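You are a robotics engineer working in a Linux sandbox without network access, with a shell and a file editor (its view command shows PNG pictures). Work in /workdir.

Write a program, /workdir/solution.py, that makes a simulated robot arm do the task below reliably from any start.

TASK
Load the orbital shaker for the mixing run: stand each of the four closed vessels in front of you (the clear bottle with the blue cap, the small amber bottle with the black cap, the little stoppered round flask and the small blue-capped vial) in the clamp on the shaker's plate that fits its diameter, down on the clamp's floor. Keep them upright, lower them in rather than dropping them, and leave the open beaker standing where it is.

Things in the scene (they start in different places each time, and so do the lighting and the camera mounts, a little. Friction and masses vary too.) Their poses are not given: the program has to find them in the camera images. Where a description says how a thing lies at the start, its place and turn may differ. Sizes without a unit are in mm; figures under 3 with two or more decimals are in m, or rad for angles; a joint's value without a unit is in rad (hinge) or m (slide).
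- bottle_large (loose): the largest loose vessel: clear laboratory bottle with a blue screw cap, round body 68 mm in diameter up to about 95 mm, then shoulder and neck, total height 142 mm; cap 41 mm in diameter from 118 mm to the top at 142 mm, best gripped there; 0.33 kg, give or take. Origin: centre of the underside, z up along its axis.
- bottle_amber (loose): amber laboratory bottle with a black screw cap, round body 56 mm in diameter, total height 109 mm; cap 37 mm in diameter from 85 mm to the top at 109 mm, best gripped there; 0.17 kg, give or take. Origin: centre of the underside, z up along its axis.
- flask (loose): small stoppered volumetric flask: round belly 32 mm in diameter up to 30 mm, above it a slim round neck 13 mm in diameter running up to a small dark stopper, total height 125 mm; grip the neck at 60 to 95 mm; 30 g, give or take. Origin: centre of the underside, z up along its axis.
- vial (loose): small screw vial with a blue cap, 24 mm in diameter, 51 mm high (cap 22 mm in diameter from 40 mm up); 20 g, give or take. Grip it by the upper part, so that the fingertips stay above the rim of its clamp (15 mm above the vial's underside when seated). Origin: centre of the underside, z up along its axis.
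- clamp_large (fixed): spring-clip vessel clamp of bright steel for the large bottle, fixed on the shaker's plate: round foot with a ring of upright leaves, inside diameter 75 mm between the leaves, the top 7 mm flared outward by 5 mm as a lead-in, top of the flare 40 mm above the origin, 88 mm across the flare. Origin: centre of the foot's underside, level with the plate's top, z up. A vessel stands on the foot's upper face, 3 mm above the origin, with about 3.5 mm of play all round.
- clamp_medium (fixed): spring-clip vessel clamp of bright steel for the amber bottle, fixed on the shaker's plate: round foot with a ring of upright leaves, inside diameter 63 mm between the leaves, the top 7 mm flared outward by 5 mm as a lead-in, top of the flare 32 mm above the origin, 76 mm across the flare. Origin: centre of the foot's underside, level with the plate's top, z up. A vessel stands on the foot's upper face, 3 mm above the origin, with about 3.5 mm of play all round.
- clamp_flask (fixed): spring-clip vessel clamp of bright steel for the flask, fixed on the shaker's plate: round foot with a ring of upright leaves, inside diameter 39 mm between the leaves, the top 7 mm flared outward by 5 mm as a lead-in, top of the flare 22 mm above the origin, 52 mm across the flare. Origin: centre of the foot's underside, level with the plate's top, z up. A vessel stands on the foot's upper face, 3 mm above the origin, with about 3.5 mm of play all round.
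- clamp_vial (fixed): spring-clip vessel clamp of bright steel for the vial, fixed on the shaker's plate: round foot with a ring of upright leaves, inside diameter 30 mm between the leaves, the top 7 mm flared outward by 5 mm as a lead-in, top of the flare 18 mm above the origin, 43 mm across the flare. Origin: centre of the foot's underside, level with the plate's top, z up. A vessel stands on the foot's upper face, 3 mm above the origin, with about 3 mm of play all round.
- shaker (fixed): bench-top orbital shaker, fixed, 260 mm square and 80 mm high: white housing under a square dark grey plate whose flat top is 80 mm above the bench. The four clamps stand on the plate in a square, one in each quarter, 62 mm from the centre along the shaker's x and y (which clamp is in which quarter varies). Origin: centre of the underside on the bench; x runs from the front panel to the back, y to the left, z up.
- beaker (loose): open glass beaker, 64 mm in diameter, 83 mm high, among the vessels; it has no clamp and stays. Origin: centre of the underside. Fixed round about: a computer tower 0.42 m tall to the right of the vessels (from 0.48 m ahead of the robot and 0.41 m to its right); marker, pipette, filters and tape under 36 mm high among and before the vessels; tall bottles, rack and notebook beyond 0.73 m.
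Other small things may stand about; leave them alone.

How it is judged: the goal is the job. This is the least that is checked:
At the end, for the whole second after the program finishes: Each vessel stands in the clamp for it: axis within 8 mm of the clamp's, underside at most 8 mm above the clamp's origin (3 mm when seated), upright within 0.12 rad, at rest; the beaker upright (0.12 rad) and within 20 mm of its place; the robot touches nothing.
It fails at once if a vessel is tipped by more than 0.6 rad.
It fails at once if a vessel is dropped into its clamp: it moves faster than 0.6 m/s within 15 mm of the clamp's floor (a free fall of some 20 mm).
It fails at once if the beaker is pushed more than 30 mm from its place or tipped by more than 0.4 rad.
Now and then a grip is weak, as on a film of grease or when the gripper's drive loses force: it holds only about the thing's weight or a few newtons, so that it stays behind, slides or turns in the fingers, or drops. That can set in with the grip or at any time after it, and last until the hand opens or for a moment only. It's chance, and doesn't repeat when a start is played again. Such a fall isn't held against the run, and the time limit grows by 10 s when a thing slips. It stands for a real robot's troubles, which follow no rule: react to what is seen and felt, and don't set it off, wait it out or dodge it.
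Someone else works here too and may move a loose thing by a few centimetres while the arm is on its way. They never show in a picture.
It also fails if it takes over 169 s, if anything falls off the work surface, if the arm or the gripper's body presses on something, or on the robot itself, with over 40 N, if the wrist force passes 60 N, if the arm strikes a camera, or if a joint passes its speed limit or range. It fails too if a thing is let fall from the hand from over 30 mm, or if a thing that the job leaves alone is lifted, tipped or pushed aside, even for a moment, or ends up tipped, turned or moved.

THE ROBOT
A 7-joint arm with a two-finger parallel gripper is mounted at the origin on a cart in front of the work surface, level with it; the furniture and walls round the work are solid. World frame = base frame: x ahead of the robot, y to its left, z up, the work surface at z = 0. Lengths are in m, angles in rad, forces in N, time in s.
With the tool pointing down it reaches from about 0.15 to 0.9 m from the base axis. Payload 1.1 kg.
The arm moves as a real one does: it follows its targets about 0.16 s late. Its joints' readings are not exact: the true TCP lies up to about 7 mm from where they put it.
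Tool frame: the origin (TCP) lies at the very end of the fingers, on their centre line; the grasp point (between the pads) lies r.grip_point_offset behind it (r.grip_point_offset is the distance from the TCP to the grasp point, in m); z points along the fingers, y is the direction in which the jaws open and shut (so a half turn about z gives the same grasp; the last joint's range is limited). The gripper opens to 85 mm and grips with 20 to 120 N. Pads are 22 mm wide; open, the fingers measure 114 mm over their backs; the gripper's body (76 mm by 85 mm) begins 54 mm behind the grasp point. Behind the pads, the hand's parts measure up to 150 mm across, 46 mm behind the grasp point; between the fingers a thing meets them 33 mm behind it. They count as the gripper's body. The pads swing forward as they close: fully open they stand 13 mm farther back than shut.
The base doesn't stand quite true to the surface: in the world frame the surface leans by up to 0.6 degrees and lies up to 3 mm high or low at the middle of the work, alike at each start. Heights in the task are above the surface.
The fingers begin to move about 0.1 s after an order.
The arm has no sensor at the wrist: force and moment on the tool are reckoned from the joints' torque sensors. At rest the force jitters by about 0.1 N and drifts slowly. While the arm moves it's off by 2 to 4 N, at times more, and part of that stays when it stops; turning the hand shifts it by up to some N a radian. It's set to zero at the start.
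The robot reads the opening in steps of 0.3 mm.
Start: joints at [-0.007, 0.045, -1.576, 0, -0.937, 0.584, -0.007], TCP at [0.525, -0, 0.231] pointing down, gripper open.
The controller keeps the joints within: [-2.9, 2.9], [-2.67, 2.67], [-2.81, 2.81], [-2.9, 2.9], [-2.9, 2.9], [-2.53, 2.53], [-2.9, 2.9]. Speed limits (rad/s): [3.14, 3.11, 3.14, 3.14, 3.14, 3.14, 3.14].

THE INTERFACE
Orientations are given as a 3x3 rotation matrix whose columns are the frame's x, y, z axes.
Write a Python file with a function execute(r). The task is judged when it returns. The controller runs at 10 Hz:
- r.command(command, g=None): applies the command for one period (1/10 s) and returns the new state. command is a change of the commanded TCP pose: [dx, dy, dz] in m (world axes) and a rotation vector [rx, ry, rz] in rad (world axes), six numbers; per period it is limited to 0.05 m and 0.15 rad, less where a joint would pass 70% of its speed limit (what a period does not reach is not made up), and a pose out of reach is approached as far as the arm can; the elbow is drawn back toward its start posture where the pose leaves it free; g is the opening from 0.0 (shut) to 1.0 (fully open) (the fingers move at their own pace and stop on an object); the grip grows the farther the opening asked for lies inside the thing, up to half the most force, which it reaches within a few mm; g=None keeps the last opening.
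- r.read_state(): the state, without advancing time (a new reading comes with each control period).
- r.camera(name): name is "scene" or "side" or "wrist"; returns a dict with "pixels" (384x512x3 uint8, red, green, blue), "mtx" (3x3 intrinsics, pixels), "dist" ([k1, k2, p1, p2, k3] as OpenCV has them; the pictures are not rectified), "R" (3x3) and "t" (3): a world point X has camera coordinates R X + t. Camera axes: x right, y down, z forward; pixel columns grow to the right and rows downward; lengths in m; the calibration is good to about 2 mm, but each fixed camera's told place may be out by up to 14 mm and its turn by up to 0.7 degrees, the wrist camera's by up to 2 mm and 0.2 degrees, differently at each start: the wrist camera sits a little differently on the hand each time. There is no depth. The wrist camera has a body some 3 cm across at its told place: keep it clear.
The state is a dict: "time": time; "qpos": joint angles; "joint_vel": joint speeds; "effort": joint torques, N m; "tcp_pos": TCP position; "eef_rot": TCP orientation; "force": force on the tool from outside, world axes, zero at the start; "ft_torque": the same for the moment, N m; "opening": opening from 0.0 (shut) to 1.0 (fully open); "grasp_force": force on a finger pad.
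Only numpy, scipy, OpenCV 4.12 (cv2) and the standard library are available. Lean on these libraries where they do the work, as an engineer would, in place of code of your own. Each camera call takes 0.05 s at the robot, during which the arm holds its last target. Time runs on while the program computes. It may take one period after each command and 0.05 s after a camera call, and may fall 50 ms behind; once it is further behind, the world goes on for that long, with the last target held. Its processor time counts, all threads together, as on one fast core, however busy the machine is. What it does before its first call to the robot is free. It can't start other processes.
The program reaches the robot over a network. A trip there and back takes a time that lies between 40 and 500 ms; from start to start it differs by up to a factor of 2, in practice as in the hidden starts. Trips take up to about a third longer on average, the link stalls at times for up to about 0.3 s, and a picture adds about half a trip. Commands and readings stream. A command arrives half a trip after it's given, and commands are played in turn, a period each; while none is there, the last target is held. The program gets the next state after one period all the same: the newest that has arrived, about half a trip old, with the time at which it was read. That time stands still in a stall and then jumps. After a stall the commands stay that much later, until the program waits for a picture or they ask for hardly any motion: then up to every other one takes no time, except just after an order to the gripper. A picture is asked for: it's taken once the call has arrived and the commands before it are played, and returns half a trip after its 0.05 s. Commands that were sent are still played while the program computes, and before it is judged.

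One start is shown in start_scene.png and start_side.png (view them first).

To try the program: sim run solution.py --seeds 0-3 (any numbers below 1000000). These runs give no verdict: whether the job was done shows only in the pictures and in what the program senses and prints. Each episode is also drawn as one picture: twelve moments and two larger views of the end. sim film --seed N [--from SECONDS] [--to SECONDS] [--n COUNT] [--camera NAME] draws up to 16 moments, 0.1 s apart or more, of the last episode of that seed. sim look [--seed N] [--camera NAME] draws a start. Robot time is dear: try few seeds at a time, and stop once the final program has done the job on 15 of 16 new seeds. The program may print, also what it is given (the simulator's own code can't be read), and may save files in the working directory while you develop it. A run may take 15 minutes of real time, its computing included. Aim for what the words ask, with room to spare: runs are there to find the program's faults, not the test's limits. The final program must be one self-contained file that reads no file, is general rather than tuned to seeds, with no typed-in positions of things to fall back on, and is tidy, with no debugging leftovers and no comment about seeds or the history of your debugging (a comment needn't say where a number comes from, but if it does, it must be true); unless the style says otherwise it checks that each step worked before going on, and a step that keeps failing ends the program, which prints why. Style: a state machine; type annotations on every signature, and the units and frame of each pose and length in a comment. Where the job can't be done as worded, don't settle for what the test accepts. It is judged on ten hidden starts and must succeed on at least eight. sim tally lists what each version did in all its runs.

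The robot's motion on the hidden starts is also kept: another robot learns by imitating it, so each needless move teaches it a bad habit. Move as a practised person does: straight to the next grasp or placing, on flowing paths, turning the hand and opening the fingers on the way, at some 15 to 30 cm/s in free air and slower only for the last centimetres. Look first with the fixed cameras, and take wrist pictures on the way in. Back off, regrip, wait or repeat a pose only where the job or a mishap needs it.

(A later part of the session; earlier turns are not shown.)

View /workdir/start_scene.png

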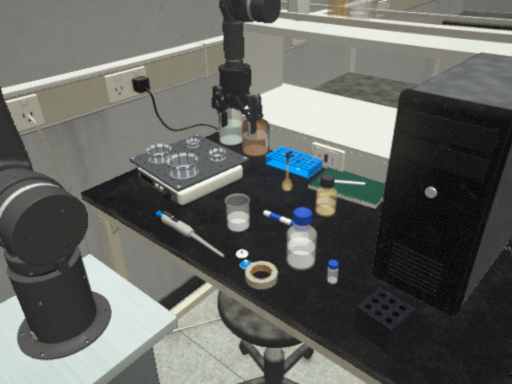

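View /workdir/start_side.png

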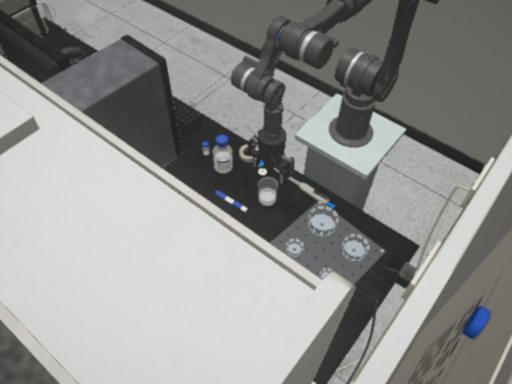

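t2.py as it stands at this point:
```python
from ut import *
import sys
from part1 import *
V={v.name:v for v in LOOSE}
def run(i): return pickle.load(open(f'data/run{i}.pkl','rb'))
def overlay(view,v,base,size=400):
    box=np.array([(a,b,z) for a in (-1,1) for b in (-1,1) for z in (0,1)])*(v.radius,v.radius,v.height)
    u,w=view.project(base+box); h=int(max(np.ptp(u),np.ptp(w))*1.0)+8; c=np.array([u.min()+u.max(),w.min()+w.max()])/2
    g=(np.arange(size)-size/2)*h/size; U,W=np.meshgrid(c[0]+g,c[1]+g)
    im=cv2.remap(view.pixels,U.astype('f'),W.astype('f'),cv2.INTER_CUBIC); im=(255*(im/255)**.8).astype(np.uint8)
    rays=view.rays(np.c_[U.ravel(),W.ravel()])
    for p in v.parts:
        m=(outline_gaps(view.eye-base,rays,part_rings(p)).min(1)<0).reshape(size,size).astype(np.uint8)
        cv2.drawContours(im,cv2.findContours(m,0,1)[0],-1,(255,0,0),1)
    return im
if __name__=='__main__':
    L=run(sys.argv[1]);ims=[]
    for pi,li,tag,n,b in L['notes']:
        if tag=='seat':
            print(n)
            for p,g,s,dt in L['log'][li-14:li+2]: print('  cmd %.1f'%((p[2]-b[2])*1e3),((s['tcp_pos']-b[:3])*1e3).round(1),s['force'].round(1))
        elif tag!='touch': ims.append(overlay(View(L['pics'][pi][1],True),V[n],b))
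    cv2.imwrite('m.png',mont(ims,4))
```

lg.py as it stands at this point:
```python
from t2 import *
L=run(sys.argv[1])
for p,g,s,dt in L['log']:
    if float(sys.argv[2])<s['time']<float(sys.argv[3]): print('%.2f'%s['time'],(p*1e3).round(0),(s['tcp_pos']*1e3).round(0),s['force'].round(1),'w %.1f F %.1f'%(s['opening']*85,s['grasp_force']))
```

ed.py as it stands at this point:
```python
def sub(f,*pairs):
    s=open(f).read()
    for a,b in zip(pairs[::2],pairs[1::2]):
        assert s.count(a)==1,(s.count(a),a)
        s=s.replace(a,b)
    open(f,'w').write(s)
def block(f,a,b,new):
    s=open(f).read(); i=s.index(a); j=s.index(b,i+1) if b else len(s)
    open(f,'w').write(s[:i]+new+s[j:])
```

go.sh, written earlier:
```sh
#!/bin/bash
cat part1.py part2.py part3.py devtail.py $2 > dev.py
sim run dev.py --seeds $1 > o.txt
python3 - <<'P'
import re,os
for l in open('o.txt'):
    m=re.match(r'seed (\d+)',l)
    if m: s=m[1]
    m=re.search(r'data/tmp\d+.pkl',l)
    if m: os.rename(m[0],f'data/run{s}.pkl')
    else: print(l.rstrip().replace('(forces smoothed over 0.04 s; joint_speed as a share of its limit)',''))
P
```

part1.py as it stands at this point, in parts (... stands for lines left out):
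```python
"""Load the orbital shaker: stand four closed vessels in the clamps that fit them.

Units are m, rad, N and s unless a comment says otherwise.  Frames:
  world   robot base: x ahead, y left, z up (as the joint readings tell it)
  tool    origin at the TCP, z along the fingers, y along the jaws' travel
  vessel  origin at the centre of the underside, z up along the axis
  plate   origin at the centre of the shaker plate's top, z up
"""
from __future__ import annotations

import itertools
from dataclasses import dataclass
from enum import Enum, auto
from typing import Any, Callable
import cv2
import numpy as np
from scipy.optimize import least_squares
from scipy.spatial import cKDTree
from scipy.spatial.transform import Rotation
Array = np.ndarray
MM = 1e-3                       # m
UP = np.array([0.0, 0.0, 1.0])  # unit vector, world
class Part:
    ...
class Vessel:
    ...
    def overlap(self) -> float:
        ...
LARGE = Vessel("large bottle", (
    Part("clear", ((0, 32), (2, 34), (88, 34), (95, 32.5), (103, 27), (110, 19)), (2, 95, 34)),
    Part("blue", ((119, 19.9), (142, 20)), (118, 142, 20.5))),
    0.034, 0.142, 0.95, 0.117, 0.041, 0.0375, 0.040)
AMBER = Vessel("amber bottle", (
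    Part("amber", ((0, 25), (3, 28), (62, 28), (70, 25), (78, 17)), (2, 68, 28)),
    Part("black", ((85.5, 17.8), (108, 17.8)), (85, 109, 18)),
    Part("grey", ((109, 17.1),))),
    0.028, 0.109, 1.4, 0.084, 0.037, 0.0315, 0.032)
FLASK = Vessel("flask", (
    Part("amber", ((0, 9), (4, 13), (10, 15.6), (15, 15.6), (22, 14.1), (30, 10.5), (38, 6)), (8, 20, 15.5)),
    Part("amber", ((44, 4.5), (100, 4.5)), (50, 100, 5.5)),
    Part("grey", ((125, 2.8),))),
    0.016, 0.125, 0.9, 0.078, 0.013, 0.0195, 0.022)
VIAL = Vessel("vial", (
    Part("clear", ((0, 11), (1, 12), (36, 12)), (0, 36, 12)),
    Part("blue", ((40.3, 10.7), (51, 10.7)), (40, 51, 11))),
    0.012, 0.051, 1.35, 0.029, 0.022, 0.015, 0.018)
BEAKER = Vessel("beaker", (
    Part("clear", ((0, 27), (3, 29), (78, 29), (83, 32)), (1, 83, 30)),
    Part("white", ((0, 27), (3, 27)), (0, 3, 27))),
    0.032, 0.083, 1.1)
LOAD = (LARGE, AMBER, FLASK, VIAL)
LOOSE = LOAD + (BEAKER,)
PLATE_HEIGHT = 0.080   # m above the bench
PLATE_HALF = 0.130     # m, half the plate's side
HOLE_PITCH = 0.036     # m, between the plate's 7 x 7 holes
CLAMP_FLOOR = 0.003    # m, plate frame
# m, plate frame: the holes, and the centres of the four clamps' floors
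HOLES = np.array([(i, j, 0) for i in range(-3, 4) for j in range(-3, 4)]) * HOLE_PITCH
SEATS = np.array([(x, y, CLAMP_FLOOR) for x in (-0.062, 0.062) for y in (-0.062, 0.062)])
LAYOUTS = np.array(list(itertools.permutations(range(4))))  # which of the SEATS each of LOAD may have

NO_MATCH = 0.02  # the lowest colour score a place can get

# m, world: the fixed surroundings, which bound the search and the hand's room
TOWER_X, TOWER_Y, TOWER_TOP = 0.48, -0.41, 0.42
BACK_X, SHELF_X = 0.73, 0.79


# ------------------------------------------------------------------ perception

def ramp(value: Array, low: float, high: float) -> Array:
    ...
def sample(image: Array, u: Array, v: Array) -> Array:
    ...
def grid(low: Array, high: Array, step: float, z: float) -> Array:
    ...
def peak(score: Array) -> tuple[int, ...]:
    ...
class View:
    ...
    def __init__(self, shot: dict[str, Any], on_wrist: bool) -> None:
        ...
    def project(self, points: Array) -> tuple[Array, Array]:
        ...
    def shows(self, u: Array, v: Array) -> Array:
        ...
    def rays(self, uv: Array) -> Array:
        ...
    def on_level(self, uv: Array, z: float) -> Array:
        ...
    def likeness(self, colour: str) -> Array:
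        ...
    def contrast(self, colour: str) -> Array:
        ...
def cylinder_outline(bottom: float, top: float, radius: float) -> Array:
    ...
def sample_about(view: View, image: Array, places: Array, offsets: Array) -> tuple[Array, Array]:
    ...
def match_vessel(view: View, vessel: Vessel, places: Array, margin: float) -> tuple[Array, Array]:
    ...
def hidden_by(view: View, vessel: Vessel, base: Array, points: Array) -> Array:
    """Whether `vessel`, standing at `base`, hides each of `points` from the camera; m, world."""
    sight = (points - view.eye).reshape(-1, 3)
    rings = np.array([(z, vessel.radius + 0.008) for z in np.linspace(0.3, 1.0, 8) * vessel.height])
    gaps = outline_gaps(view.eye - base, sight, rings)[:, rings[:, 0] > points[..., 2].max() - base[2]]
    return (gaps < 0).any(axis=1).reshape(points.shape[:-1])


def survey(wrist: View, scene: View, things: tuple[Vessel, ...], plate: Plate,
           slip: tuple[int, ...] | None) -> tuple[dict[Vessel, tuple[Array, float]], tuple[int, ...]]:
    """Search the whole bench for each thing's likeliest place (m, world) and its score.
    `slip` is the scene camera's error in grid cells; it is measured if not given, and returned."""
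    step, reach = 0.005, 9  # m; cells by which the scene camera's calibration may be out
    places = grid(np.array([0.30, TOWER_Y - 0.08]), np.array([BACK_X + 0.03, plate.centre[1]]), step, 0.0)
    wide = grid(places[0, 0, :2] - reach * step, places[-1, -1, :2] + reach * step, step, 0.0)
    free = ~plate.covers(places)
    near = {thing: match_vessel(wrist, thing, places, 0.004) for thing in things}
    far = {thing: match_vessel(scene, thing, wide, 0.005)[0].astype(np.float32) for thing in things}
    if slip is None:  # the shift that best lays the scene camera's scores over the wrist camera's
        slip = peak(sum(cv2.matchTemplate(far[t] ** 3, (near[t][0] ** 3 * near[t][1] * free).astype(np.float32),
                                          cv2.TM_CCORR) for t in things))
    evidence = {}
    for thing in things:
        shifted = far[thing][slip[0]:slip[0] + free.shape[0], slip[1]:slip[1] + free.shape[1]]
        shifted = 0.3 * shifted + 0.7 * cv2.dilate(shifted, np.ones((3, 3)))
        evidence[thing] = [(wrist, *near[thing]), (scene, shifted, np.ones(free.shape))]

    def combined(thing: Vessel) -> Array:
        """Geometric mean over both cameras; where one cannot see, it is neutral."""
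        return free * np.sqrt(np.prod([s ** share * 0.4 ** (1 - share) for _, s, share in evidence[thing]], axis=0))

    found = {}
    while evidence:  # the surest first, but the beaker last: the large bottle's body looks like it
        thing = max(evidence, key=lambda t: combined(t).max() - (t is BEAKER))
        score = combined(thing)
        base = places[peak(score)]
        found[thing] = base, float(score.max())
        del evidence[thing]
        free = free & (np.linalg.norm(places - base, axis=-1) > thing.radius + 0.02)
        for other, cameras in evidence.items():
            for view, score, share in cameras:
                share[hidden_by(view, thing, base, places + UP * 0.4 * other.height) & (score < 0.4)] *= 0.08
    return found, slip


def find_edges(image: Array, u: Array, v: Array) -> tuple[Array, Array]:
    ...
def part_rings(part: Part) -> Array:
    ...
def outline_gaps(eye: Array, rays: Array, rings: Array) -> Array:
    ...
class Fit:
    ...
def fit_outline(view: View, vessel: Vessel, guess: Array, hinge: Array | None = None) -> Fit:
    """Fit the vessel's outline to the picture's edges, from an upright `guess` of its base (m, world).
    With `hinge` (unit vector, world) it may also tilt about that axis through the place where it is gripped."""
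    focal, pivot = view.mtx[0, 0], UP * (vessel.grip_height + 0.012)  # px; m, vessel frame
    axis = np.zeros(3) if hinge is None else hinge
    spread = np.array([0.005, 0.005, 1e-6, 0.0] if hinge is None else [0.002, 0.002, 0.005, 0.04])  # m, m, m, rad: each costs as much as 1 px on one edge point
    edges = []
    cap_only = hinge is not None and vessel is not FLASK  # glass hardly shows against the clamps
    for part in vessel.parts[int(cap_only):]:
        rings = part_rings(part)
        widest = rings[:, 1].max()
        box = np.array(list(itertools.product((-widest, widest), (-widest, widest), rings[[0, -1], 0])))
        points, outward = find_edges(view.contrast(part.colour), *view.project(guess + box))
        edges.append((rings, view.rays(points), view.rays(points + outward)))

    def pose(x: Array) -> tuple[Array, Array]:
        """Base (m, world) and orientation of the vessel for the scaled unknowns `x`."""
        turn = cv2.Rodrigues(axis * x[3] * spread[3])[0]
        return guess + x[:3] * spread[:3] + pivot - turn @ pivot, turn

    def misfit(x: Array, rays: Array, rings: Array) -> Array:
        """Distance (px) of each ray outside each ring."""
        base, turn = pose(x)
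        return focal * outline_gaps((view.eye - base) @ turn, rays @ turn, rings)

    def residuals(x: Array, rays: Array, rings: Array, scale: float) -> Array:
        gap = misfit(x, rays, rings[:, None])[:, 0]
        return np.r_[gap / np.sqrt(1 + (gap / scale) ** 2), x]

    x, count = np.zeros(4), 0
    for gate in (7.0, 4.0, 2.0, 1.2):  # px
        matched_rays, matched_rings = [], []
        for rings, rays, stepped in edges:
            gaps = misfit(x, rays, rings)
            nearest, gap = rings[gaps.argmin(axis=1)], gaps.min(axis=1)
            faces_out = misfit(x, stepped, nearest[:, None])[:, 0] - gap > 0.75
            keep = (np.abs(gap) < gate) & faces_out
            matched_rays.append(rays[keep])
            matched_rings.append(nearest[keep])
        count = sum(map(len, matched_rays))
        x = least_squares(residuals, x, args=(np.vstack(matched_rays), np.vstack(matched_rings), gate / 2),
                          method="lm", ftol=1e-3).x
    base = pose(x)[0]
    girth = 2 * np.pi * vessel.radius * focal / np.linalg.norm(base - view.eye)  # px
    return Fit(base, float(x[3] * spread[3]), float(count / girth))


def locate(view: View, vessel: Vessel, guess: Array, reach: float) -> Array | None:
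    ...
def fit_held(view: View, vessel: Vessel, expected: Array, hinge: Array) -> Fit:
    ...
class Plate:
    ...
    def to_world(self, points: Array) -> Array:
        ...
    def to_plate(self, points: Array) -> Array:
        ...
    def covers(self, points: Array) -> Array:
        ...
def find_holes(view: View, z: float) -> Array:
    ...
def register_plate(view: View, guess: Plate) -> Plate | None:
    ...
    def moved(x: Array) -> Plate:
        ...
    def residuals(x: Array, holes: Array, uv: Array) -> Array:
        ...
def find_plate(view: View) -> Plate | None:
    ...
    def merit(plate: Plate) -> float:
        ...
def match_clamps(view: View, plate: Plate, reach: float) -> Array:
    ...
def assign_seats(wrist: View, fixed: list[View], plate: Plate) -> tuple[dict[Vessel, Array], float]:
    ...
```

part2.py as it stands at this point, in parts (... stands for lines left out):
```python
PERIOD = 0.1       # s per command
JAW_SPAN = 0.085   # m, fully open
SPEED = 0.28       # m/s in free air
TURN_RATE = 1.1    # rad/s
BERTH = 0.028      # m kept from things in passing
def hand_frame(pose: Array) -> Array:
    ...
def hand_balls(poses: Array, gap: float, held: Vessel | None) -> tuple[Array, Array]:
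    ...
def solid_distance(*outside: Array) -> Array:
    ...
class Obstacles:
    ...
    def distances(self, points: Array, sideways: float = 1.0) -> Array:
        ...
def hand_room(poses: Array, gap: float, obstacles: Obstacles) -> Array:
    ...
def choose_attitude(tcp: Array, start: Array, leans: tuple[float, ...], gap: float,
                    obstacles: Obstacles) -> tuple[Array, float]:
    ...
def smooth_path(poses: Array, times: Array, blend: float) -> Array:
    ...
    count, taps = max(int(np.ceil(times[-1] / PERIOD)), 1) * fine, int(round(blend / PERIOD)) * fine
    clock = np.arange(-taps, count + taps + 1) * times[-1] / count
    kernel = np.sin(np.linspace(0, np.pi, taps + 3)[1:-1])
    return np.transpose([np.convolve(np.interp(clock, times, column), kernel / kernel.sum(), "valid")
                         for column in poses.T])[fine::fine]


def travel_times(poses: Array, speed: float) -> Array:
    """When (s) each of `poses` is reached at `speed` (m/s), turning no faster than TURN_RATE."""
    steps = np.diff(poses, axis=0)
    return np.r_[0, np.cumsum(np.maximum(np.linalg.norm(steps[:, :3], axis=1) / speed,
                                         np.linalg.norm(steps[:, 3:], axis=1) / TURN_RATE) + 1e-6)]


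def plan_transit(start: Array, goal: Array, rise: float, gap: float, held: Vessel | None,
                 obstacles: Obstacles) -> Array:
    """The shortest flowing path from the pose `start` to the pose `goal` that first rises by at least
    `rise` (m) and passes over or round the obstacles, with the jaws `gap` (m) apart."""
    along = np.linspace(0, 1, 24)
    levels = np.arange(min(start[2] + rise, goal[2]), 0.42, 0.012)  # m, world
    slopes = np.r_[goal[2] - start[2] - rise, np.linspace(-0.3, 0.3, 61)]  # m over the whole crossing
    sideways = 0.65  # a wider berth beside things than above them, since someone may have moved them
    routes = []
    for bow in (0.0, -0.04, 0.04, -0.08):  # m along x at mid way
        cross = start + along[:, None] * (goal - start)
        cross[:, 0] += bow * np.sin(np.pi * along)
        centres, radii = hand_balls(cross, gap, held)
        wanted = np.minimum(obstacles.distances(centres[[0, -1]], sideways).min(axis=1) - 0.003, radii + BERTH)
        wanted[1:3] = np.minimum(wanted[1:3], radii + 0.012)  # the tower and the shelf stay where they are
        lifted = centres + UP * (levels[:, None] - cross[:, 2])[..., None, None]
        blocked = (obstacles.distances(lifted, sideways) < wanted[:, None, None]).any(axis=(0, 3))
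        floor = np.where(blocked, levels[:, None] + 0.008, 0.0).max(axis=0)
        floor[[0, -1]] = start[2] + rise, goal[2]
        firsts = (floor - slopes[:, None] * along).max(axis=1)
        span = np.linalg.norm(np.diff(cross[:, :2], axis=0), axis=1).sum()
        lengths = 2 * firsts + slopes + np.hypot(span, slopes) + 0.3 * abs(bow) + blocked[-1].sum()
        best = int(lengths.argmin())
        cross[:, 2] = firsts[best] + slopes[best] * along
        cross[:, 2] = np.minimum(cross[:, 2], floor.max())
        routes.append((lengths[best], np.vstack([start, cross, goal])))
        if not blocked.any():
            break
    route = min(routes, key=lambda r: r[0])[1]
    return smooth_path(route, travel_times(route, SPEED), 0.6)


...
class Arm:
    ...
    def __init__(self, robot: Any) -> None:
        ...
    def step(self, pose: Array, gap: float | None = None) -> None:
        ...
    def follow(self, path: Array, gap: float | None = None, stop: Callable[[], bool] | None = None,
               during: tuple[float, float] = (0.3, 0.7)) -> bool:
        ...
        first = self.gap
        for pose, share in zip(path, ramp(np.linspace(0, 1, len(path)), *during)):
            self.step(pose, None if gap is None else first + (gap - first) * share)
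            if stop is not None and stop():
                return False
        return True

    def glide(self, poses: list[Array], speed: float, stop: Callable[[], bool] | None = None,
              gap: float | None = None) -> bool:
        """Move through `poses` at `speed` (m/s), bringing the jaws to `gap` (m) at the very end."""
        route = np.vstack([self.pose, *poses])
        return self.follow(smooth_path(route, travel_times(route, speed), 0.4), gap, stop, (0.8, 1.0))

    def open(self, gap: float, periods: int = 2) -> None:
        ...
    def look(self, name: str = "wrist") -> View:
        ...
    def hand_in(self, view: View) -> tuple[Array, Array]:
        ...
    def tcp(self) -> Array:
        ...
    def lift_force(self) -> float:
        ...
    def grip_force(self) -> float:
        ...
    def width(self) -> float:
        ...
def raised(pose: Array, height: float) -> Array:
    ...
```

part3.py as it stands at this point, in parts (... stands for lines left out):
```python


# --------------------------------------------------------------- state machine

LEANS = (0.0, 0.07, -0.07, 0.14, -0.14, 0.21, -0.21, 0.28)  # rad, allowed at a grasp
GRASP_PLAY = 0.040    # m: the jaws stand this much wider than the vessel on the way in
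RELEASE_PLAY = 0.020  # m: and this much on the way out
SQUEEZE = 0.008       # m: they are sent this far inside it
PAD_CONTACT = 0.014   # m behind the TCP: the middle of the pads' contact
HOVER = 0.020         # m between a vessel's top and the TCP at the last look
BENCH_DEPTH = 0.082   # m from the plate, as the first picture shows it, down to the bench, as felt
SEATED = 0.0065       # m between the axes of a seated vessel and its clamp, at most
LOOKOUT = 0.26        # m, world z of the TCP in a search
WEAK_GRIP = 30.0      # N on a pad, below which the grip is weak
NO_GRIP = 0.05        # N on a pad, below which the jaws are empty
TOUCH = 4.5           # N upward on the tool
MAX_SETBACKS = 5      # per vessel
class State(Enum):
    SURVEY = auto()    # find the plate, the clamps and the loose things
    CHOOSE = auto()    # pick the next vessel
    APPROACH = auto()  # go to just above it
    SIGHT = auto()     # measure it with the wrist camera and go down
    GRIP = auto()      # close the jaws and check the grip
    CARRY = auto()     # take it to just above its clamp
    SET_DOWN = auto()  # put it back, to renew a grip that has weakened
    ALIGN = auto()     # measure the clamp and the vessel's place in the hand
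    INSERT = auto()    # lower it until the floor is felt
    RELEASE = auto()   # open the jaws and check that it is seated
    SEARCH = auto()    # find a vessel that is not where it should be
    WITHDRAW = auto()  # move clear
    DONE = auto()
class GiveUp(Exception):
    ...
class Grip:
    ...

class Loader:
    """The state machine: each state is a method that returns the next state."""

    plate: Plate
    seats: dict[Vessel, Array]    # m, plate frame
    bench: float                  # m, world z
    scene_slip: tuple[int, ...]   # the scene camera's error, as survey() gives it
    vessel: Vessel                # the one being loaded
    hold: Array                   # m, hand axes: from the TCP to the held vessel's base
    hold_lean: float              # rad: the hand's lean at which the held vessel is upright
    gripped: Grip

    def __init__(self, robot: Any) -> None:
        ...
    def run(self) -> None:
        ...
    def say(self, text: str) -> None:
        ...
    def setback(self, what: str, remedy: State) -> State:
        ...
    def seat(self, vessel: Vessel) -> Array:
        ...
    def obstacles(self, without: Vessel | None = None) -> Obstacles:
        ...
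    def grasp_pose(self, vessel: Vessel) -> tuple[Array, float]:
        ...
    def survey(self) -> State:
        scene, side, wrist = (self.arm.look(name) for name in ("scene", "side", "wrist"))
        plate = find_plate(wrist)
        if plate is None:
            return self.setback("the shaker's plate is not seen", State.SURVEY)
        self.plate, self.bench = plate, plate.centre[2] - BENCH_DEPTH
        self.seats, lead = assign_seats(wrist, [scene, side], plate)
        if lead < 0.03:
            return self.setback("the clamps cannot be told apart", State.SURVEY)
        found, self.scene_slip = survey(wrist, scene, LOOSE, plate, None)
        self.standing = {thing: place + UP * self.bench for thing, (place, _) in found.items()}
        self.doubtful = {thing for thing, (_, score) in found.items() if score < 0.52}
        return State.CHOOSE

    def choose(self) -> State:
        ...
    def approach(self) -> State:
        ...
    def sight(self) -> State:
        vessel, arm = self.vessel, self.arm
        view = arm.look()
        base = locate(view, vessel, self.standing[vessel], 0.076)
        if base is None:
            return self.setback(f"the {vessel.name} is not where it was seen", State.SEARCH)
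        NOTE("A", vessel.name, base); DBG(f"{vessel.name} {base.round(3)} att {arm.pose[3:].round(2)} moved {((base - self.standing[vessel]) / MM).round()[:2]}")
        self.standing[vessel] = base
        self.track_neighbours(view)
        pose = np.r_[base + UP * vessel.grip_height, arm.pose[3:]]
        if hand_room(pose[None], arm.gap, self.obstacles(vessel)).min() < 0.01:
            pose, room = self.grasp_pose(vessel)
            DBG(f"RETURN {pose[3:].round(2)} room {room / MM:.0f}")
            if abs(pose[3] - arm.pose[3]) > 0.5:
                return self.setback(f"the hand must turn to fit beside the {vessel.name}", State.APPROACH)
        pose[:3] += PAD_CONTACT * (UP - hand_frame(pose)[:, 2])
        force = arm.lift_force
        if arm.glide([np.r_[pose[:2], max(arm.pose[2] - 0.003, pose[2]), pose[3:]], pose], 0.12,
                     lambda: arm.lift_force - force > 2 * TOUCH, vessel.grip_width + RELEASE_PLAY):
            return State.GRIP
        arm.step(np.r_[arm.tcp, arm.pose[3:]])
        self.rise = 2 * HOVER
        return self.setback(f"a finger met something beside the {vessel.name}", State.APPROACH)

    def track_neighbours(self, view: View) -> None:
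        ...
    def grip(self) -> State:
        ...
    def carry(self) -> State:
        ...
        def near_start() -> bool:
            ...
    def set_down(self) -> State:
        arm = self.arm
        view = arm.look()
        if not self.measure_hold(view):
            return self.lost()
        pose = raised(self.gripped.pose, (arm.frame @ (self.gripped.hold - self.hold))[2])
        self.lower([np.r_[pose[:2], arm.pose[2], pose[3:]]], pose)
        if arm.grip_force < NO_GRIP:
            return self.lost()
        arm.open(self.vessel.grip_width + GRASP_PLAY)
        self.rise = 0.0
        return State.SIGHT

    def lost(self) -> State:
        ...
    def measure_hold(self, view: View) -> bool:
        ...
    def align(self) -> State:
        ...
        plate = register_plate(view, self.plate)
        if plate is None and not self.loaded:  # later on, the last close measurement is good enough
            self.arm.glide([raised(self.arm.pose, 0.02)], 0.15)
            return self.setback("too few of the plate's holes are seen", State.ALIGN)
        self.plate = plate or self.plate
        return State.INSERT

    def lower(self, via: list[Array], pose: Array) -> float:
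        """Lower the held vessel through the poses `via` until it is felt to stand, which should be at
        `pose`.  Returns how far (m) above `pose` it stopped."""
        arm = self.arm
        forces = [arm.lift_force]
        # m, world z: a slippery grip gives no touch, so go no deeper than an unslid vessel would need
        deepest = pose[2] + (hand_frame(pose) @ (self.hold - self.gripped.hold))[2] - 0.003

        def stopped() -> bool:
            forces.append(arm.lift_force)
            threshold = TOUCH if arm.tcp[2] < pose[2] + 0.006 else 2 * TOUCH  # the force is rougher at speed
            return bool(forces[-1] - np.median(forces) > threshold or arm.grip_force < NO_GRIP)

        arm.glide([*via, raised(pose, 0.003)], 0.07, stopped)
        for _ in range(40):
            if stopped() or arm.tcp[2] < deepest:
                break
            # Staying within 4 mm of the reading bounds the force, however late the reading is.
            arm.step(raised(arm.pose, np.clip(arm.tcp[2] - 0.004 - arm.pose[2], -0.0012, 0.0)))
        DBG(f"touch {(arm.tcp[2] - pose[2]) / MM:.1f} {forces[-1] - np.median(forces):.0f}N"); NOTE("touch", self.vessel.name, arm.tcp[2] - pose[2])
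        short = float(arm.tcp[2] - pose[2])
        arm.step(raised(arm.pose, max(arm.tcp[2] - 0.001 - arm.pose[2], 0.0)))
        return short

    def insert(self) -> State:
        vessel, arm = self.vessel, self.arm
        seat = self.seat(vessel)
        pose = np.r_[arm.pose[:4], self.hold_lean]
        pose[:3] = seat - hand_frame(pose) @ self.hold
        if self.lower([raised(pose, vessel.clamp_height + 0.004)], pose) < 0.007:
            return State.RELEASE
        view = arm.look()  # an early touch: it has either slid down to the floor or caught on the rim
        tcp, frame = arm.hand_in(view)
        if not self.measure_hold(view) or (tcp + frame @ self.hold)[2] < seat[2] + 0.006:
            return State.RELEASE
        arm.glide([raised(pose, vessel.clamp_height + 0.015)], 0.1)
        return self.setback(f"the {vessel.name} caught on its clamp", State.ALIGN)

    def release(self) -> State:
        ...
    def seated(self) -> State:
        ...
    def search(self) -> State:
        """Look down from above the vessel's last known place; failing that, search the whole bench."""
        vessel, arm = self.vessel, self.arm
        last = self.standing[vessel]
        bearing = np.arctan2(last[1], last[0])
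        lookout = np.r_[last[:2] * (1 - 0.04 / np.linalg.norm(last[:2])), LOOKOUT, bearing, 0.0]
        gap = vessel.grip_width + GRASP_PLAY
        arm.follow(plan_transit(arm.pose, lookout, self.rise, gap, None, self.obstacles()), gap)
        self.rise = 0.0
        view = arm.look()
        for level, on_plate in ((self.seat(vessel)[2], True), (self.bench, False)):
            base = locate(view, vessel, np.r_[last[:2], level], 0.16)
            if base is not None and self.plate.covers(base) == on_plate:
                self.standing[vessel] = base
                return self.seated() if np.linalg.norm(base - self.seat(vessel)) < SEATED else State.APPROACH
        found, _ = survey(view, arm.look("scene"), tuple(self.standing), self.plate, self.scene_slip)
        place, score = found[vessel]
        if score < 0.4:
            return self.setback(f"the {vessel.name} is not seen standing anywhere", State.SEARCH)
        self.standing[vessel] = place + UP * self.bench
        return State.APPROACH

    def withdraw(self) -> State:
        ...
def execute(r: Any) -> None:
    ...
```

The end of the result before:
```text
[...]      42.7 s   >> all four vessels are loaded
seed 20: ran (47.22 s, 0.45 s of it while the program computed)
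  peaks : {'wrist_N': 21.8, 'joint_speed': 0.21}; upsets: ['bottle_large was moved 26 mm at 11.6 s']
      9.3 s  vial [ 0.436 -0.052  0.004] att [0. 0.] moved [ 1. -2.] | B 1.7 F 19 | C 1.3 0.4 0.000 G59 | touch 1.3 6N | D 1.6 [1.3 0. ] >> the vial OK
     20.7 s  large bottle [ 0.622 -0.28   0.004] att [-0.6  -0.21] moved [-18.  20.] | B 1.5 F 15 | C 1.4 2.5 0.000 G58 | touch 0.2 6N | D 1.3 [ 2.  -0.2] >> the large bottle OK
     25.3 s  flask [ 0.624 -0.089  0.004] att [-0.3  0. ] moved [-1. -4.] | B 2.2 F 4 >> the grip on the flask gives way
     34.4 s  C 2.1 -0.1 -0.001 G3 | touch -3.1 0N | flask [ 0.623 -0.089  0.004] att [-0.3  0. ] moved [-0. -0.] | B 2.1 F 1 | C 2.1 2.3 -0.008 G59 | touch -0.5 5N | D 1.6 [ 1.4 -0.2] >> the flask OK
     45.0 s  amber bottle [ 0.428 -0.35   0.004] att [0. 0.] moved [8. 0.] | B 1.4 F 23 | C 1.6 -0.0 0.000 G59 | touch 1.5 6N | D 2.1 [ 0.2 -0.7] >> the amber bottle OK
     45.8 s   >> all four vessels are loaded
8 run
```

```bash
cd /workdir; grep "16 drawn" o.txt; python3 - <<'E'
from t2 import *
im=np.full((900,1600,3),255,np.uint8)
L=run(15);T=np.array([s['time'] for p,g,s,dt in L['log']]);P=np.array([s['tcp_pos'] for p,g,s,dt in L['log']]);W=np.array([s['opening'] for p,g,s,dt in L['log']])
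k=np.r_[True,np.diff(T)>0];T,P,W=T[k],P[k],W[k];v=np.linalg.norm(np.diff(P,axis=0),axis=1)/np.diff(T)
pl=lambda x,y,c:cv2.polylines(im,[np.int32(np.c_[x,y])],False,c,1,cv2.LINE_AA)
for s in (0,.15,.3): pl([0,1600],[350-s*1000]*2,(200,200,200))
pl(T[1:]*37,350-v*1000,(0,0,0));pl(T*37,350-W*100,(0,0,255))
pl(400-P[:,1]*1100,880-P[:,2]*1100,(255,0,0));pl(1200-P[:,1]*1000,1200-P[:,0]*1000,(0,120,0))
cv2.imwrite('m.png',im);print('still %.1f of %.1f'%(np.diff(T)[v<.01].sum(),T[-1]),'cpu',np.sort([x[3] for x in L['log']])[-12:])
E
python3 lg.py 15 18.3 21.6 | awk 'NR%2'; cp $(grep "16 drawn" o.txt | sed 's/.*: //') m2.png
```

View /workdir/m.png

View /workdir/m2.png

```text
seed 16 drawn, picture: /workdir/pics/film_73_16.png
still 13.1 of 42.5 cpu [0.0255 0.0291 0.0296 0.0306 0.0317 0.0323 0.0329 0.0398 0.044  0.0499 0.0631 0.2345]
18.55 [625. 279. 261.] [626. 279. 263.] [-1.4  0.6 -1.4] w 39.4 F 59.5
18.76 [626. 280. 255.] [626. 279. 262.] [-1.9  0.1 -1.5] w 39.4 F 59.5
18.93 [626. 280. 242.] [626. 280. 262.] [-2.2  0.5 -1.2] w 39.4 F 59.5
19.16 [626. 280. 229.] [627. 280. 253.] [-0.9 -0.6 -1.4] w 39.4 F 59.5
19.34 [626. 280. 217.] [626. 280. 241.] [-2.4  1.6  0.8] w 39.4 F 59.5
19.53 [626. 280. 210.] [626. 280. 229.] [-0.8  0.1 -0.9] w 39.4 F 59.6
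19.73 [626. 280. 210.] [626. 280. 217.] [-1.4  0.5 -0.5] w 39.4 F 59.6
19.93 [626. 280. 209.] [626. 280. 212.] [-1.2  0.9 -2.5] w 39.4 F 59.6
20.10 [626. 280. 207.] [626. 280. 211.] [-1.1  1.2 -2.2] w 39.4 F 59.6
20.34 [626. 280. 207.] [626. 280. 209.] [-0.9  1.2 -1.9] w 39.4 F 59.6
20.56 [626. 280. 205.] [626. 280. 208.] [ 0.1 -0.6 -0.2] w 39.4 F 59.7
20.76 [626. 280. 204.] [626. 280. 208.] [-1.  -2.   6.3] w 39.4 F 60.6
20.96 [626. 280. 207.] [627. 280. 208.] [-3.7 -4.2 14.5] w 39.4 F 61.8
21.50 [626. 280. 208.] [627. 281. 207.] [-0.8 -1.8  2.4] w 60.9 F 0.0
```

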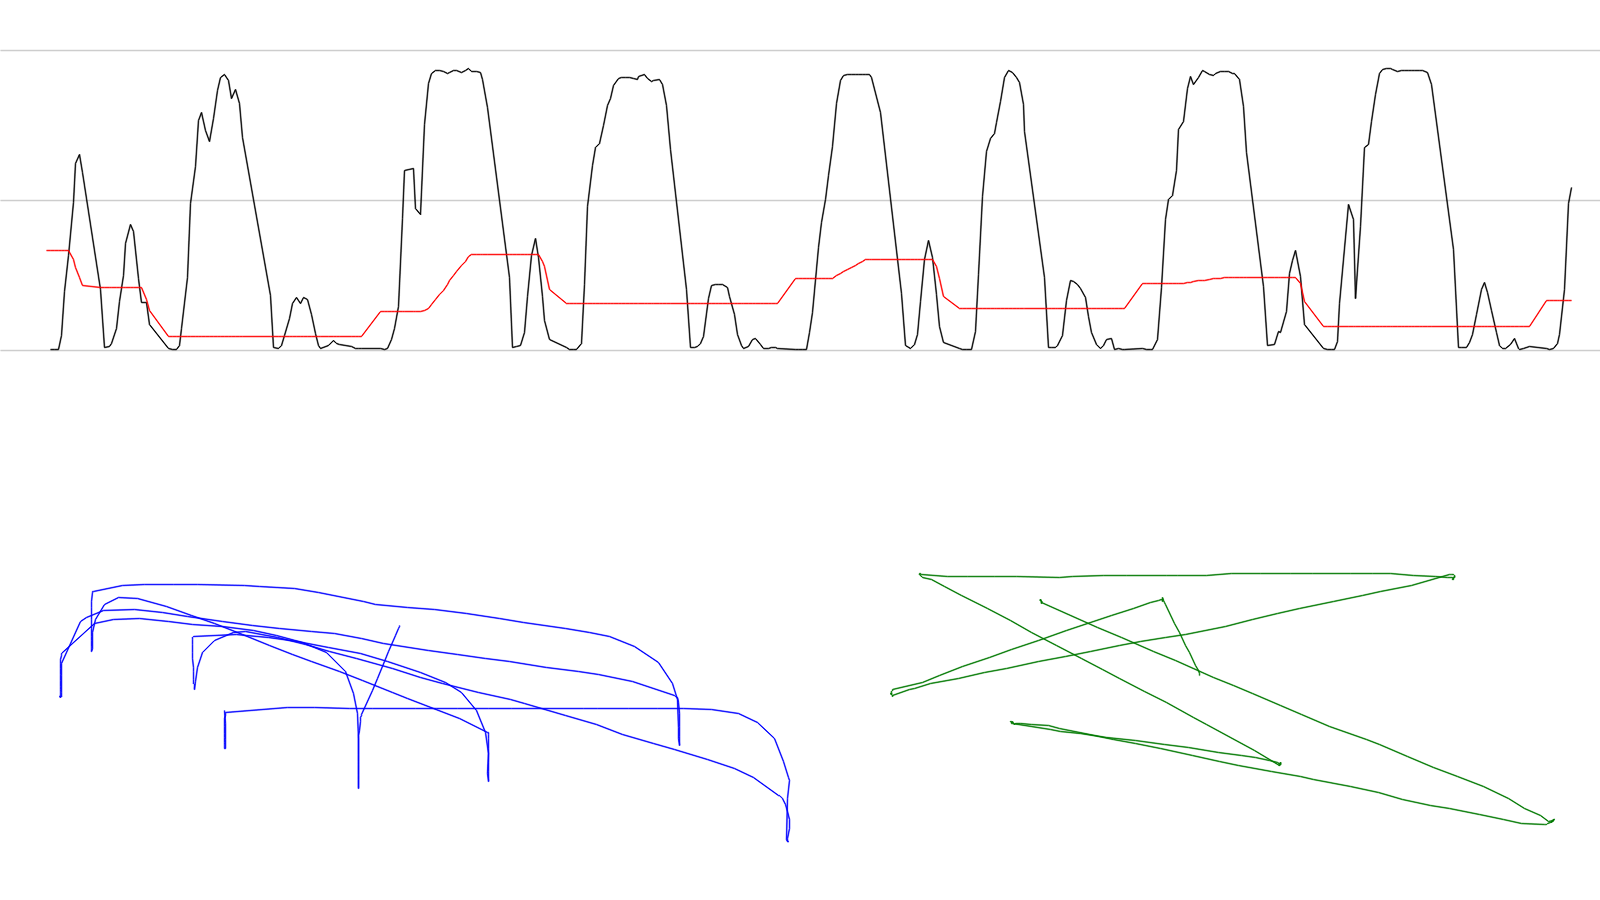

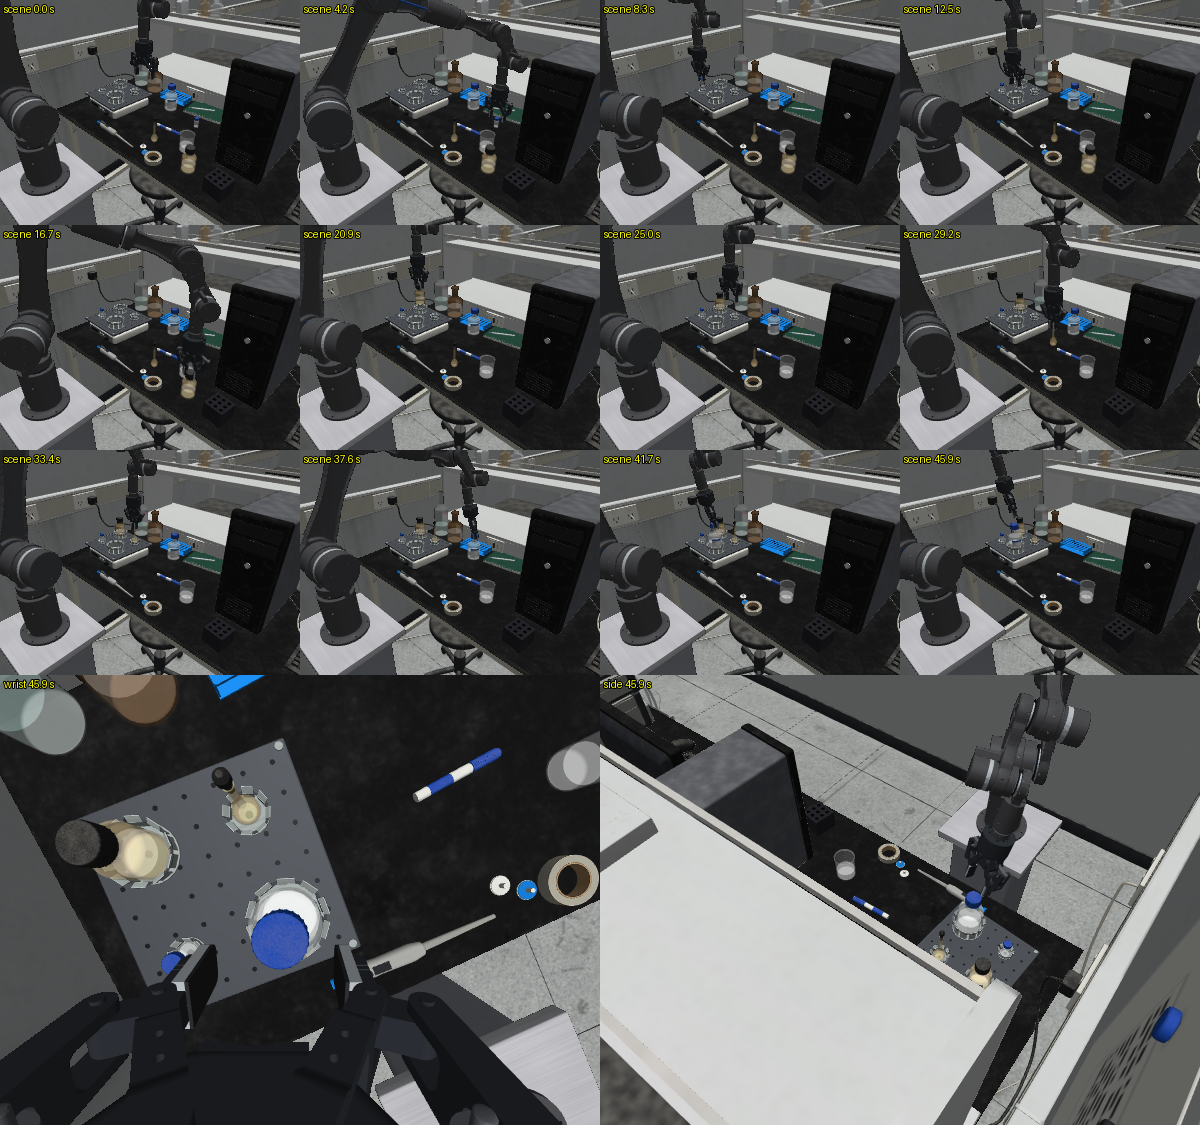

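```bash
cd /workdir; python3 - <<'E'
from ed import *
import re
sub('part1.py',"  tool    origin at the TCP, z along the fingers, y along the jaws' travel","  hand    origin at the TCP, x to the camera's side, y along the jaws' travel, z up the arm",
'''def survey(wrist: View, scene: View, things: tuple[Vessel, ...], plate: Plate,
           slip''','''def search_bench(wrist: View, scene: View, things: tuple[Vessel, ...], plate: Plate,
                 slip''',
"# m, m, m, rad: each costs as much as 1 px on one edge point","",
"    spread = np.array([0.005","    # x, y, z (m) and tilt (rad) that each cost as much as 1 px on one edge point\n    spread = np.array([0.005",
"With `hinge` (unit vector, world) it may also tilt about that axis through the place where it is gripped.","With `hinge` (unit vector, world) it is held: it may also sink, and tilt about that axis through the grip.",
"# m, world: the fixed surroundings, which bound the search and the hand's room","# m, world: the fixed surroundings (tower, back of the work area, shelf) that bound the search and the hand's room")
s=open('part1.py').read(); open('part1.py','w').write(re.sub(r'\bslip\b','skew',s))
sub('part2.py',"def travel_times(poses: Array, speed: float)","def travel_times(poses: Array, speed: float | Array)","is reached at `speed` (m/s), turning","is reached at `speed` (m/s, one or one per leg), turning",
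"list[Array], speed: float, stop","list[Array], speed: float | Array, stop",
'''        floor[[0, -1]] = start[2] + rise, goal[2]
''','''        floor[[0, -1]] = start[2] + rise, goal[2] + sink
''',"    slopes = np.r_[goal[2] - start[2] - rise,","    sink = min(0.025, 0.1 * np.linalg.norm(goal[:2] - start[:2]))  # m by which it comes down at the end\n    slopes = np.r_[goal[2] + sink - start[2] - rise,",
'''        cross[:, 2] = firsts[best] + slopes[best] * along
        cross[:, 2] = np.minimum(cross[:, 2], floor.max())''','''        cross[:, 2] = np.minimum(firsts[best] + slopes[best] * along, floor.max())''')
s=open('part3.py').read(); open('part3.py','w').write(s.replace('scene_slip','scene_skew').replace('= survey(','= search_bench(').replace('as survey() gives','as search_bench gives'))
sub('part3.py',"arm.glide([*via, raised(pose, 0.003)], 0.07, stopped)","arm.glide([via, raised(pose, 0.005), raised(pose, -0.001)], np.array([0.08, 0.08, 0.025]), stopped)",
"via: list[Array]","via: Array","the poses `via`","the pose `via`","self.lower([np.r_[pose[:2], arm.pose[2], pose[3:]]], pose)","self.lower(np.r_[pose[:2], arm.pose[2], pose[3:]], pose)",
"self.lower([raised(pose, vessel.clamp_height + 0.004)], pose)","self.lower(raised(pose, vessel.clamp_height + 0.004), pose)",
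"-0.21, 0.28)","-0.21, 0.28, -0.28)",
'''        bearing = np.arctan2(last[1], last[0])
        lookout = np.r_[last[:2] * (1 - 0.04 / np.linalg.norm(last[:2])), LOOKOUT, bearing, 0.0]
        gap = vessel.grip_width + GRASP_PLAY
        arm.follow(plan_transit(arm.pose, lookout, self.rise, gap, None, self.obstacles()), gap)
''','''        gap, obstacles = vessel.grip_width + GRASP_PLAY, self.obstacles()
        above = np.r_[last[:2] * (1 - 0.05 / np.linalg.norm(last[:2])), LOOKOUT]  # m, world
        lookout, _ = choose_attitude(above, arm.pose, (0.0,), gap, obstacles)
        arm.follow(plan_transit(arm.pose, lookout, self.rise, gap, None, obstacles), gap)
''')
sub('t1.py','=survey(','=search_bench(')
E
cat > mk.py <<'E'
import re
s=''.join(open(f'part{i}.py').read() for i in (1,2,3))
s='\n'.join(l.rstrip() for l in s.split('\n') if not re.match(r'\s*(NOTE|DBG)\(',l))
s=s.replace('pose, room = self.grasp_pose(vessel)','pose, _ = self.grasp_pose(vessel)')
assert 'DBG' not in s and 'NOTE' not in s
open('solution.py','w').write(s)
E
cat > inj.py <<'E'
_sv=Loader.survey
def _sv2(self):
    r=_sv(self)
    self.standing[VIAL]=np.array([.56,-.13,self.bench]); self.standing[FLASK]=self.standing[FLASK]+(0.1,0,0)
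    return r
Loader.survey=_sv2
E
./go.sh 24 inj.py | grep -v -e drawn -e printed;  ./go.sh 23,25,36,41,42 | grep -v -e drawn -e printed
```

```text
seed 24: ran (46.05 s, 0.88 s of it while the program computed)
  peaks : {'wrist_N': 27.63, 'joint_speed': 0.22}; upsets: ['bottle_large was moved 35 mm at 1.6 s']
      2.7 s   >> the vial is not where it was seen
     14.5 s  vial [ 0.372 -0.389  0.002] att [-0.3  0. ] moved [ 2. -4.] | B 1.4 F 13 | C 1.3 0.6 -0.002 G59 | touch 1.8 11N | D 1.7 [0.3 0.6] >> the vial OK
     24.3 s  amber bottle [ 0.464 -0.191  0.002] att [-0.3  0. ] moved [ 4. -1.] | B 1.8 F 24 | C 1.6 -0.1 0.003 G58 | touch 1.0 6N | D 2.5 [0.1 0.1] >> the amber bottle OK
     26.7 s   >> the flask is not where it was seen
     35.2 s  flask [ 0.432 -0.014  0.002] att [-0.3  0. ] moved [ 0. -1.] | B 1.8 F -1 | C 1.9 -0.4 0.000 G59 | touch 0.7 5N | D 1.8 [0.7 0.3] >> the flask OK
     43.8 s  large bottle [ 0.666 -0.017  0.002] att [-0.3  -0.14] moved [-34. -17.] | B 1.9 F 21 | C 1.4 0.4 0.006 G59 | touch -0.7 5N | D 1.5 [-0.3 -2.7] >> the large bottle OK
     44.5 s   >> all four vessels are loaded
1 run
seed 23: ran (45.17 s, 0.42 s of it while the program computed)
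  peaks : {'wrist_N': 27.99, 'joint_speed': 0.28}; upsets: ['bottle_large was moved 27 mm at 1.7 s']
      9.7 s  large bottle [ 0.639 -0.071  0.004] att [-0.  0.] moved [19. 19.] | B 1.7 F 21 | C 1.4 1.0 0.000 G60 | touch -0.3 11N | D 1.3 [ 1.7 -0.6] >> the large bottle OK
     19.1 s  vial [ 0.429 -0.092  0.004] att [-0.45  0.  ] moved [-1. -2.] | B 1.6 F 17 | C 1.3 0.5 -0.003 G59 | touch 1.0 6N | D 1.6 [0.5 0.5] >> the vial OK
     28.4 s  amber bottle [ 0.472 -0.158  0.004] att [-0.45  0.  ] moved [ 2. -3.] | B 2.2 F 24 | C 1.3 -0.4 0.003 G57 | touch 0.8 8N | D 2.1 [ 0.5 -0.1] >> the amber bottle OK
     32.0 s  flask [ 0.45  -0.415  0.004] att [-0.9  -0.28] moved [15.  5.] | RETURN [-3.    0.28] room 15 >> the hand must turn to fit beside the flask
     42.8 s  flask [ 0.451 -0.417  0.004] att [-3.    0.28] moved [ 1. -2.] | B 2.0 F 3 | C 2.3 0.8 0.000 G59 | touch 0.0 6N | D 2.3 [-1.4  0.7] >> the flask OK
     43.7 s   >> all four vessels are loaded
seed 25: ran (43.29 s, 0.36 s of it while the program computed)
  peaks : {'wrist_N': 24.93, 'joint_speed': 0.25}
     11.4 s  amber bottle [ 0.36  -0.358  0.003] att [-0.  0.] moved [-5. -8.] | TRACK vial [ 1. -6.] | B 2.0 F 24 | C 1.6 0.4 0.005 G58 | touch 2.2 9N | D 2.1 [ 0.4 -1.4] >> the amber bottle OK
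     20.7 s  large bottle [ 0.447 -0.076  0.003] att [-0.  0.] moved [-3. -1.] | B 1.5 F 23 | C 1.4 0.4 0.000 G59 | touch 0.9 7N | D 1.4 [ 0.7 -2.2] >> the large bottle OK
     31.4 s  flask [ 0.639 -0.267  0.003] att [-0.  0.] moved [-1. -2.] | B 1.8 F 3 | C 2.0 2.3 -0.017 G59 | touch -0.2 9N | D 1.7 [3.3 0.4] >> the flask OK
     40.9 s  vial [ 0.416 -0.28   0.003] att [-0.  0.] moved [0. 1.] | B 2.1 F 18 | C 1.3 2.0 -0.006 G59 | touch 1.5 8N | D 1.9 [0.9 0.2] >> the vial OK
     41.8 s   >> all four vessels are loaded
seed 36: ran (40.5 s, 0.43 s of it while the program computed)
  peaks : {'wrist_N': 26.3, 'joint_speed': 0.43}
     10.2 s  flask [ 0.654 -0.265  0.002] att [-0.  0.] moved [4. 0.] | B 2.0 F 2 | C 2.1 2.1 -0.005 G59 | touch -0.2 5N | D 1.9 [1.  0.3] >> the flask OK
     18.8 s  vial [0.476 0.047 0.002] att [1.5 0. ] moved [ 1. -3.] | B 1.6 F 16 | C 1.5 0.4 -0.005 G59 | touch 0.3 9N | D 1.6 [1.7 0.5] >> the vial OK
     27.6 s  amber bottle [ 0.64  -0.128  0.002] att [0.6 0. ] moved [-0. -3.] | B 1.8 F 22 | C 1.5 0.0 0.000 G58 | touch -0.3 7N | D 2.1 [1.9 0.1] >> the amber bottle OK
     38.3 s  large bottle [ 0.36  -0.408  0.002] att [-0.  0.] moved [ 0. -8.] | B 1.2 F 24 | C 1.4 0.2 0.000 G60 | touch 1.8 6N | D 1.3 [ 2.6 -1.2] >> the large bottle OK
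     39.1 s   >> all four vessels are loaded
seed 41: ran (42.57 s, 0.33 s of it while the program computed)
  peaks : {'wrist_N': 24.96, 'joint_speed': 0.19}; upsets: ['bottle_large was moved 15 mm at 1.9 s']
     10.6 s  vial [ 0.674 -0.223  0.004] att [-0.15  0.  ] moved [-1.  2.] | B 2.1 F 10 | C 1.3 1.0 -0.014 G59 | touch -0.6 8N | D 1.7 [ 1.6 -1.2] >> the vial OK
     21.3 s  flask [ 0.427 -0.243  0.004] att [-0.15  0.  ] moved [ 2. -3.] | TRACK large bottle [  3. -14.] | B 2.2 F 9 | C 2.2 1.2 -0.002 G58 | touch 0.8 7N | D 2.0 [ 0.4 -0.2] >> the flask OK
     30.1 s  amber bottle [0.712 0.045 0.004] att [-0.15 -0.28] moved [-3.  0.] | B 1.9 F 19 | C 1.8 -2.9 0.000 G58 | touch -1.9 5N | D 2.7 [1.9 0.1] >> the amber bottle OK
     40.3 s  large bottle [ 0.533 -0.278  0.004] att [-0.45 -0.07] moved [0. 1.] | B 1.8 F 20 | C 1.4 1.2 0.000 G58 | touch 0.2 8N | D 1.3 [ 0.6 -1.7] >> the large bottle OK
     41.1 s   >> all four vessels are loaded
seed 42: ran (42.02 s, 0.38 s of it while the program computed)
  peaks : {'wrist_N': 25.96, 'joint_speed': 0.21}
     11.0 s  large bottle [ 0.428 -0.286  0.003] att [-0.  0.] moved [ 3. -1.] | B 1.3 F 22 | C 1.4 0.5 0.000 G58 | touch 1.9 7N | D 1.5 [ 2.8 -1. ] >> the large bottle OK
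     20.2 s  flask [0.521 0.026 0.003] att [-0.  0.] moved [-4.  1.] | B 2.0 F 4 | C 2.1 0.8 -0.012 G58 | touch 0.2 7N | D 1.9 [1.8 1.1] >> the flask OK
     28.8 s  vial [0.599 0.043 0.003] att [-1.2  0. ] moved [-1.  3.] | B 2.3 F 12 | C 1.4 1.7 -0.022 G59 | touch -0.3 10N | D 1.5 [ 2.2 -0.1] >> the vial OK
     39.7 s  amber bottle [ 0.431 -0.389  0.003] att [-1.2  -0.07] moved [6. 1.] | B 2.3 F 25 | C 1.6 -0.1 0.004 G59 | touch 1.1 5N | D 2.9 [0.6 0.3] >> the amber bottle OK
     40.5 s   >> all four vessels are loaded
5 run
```

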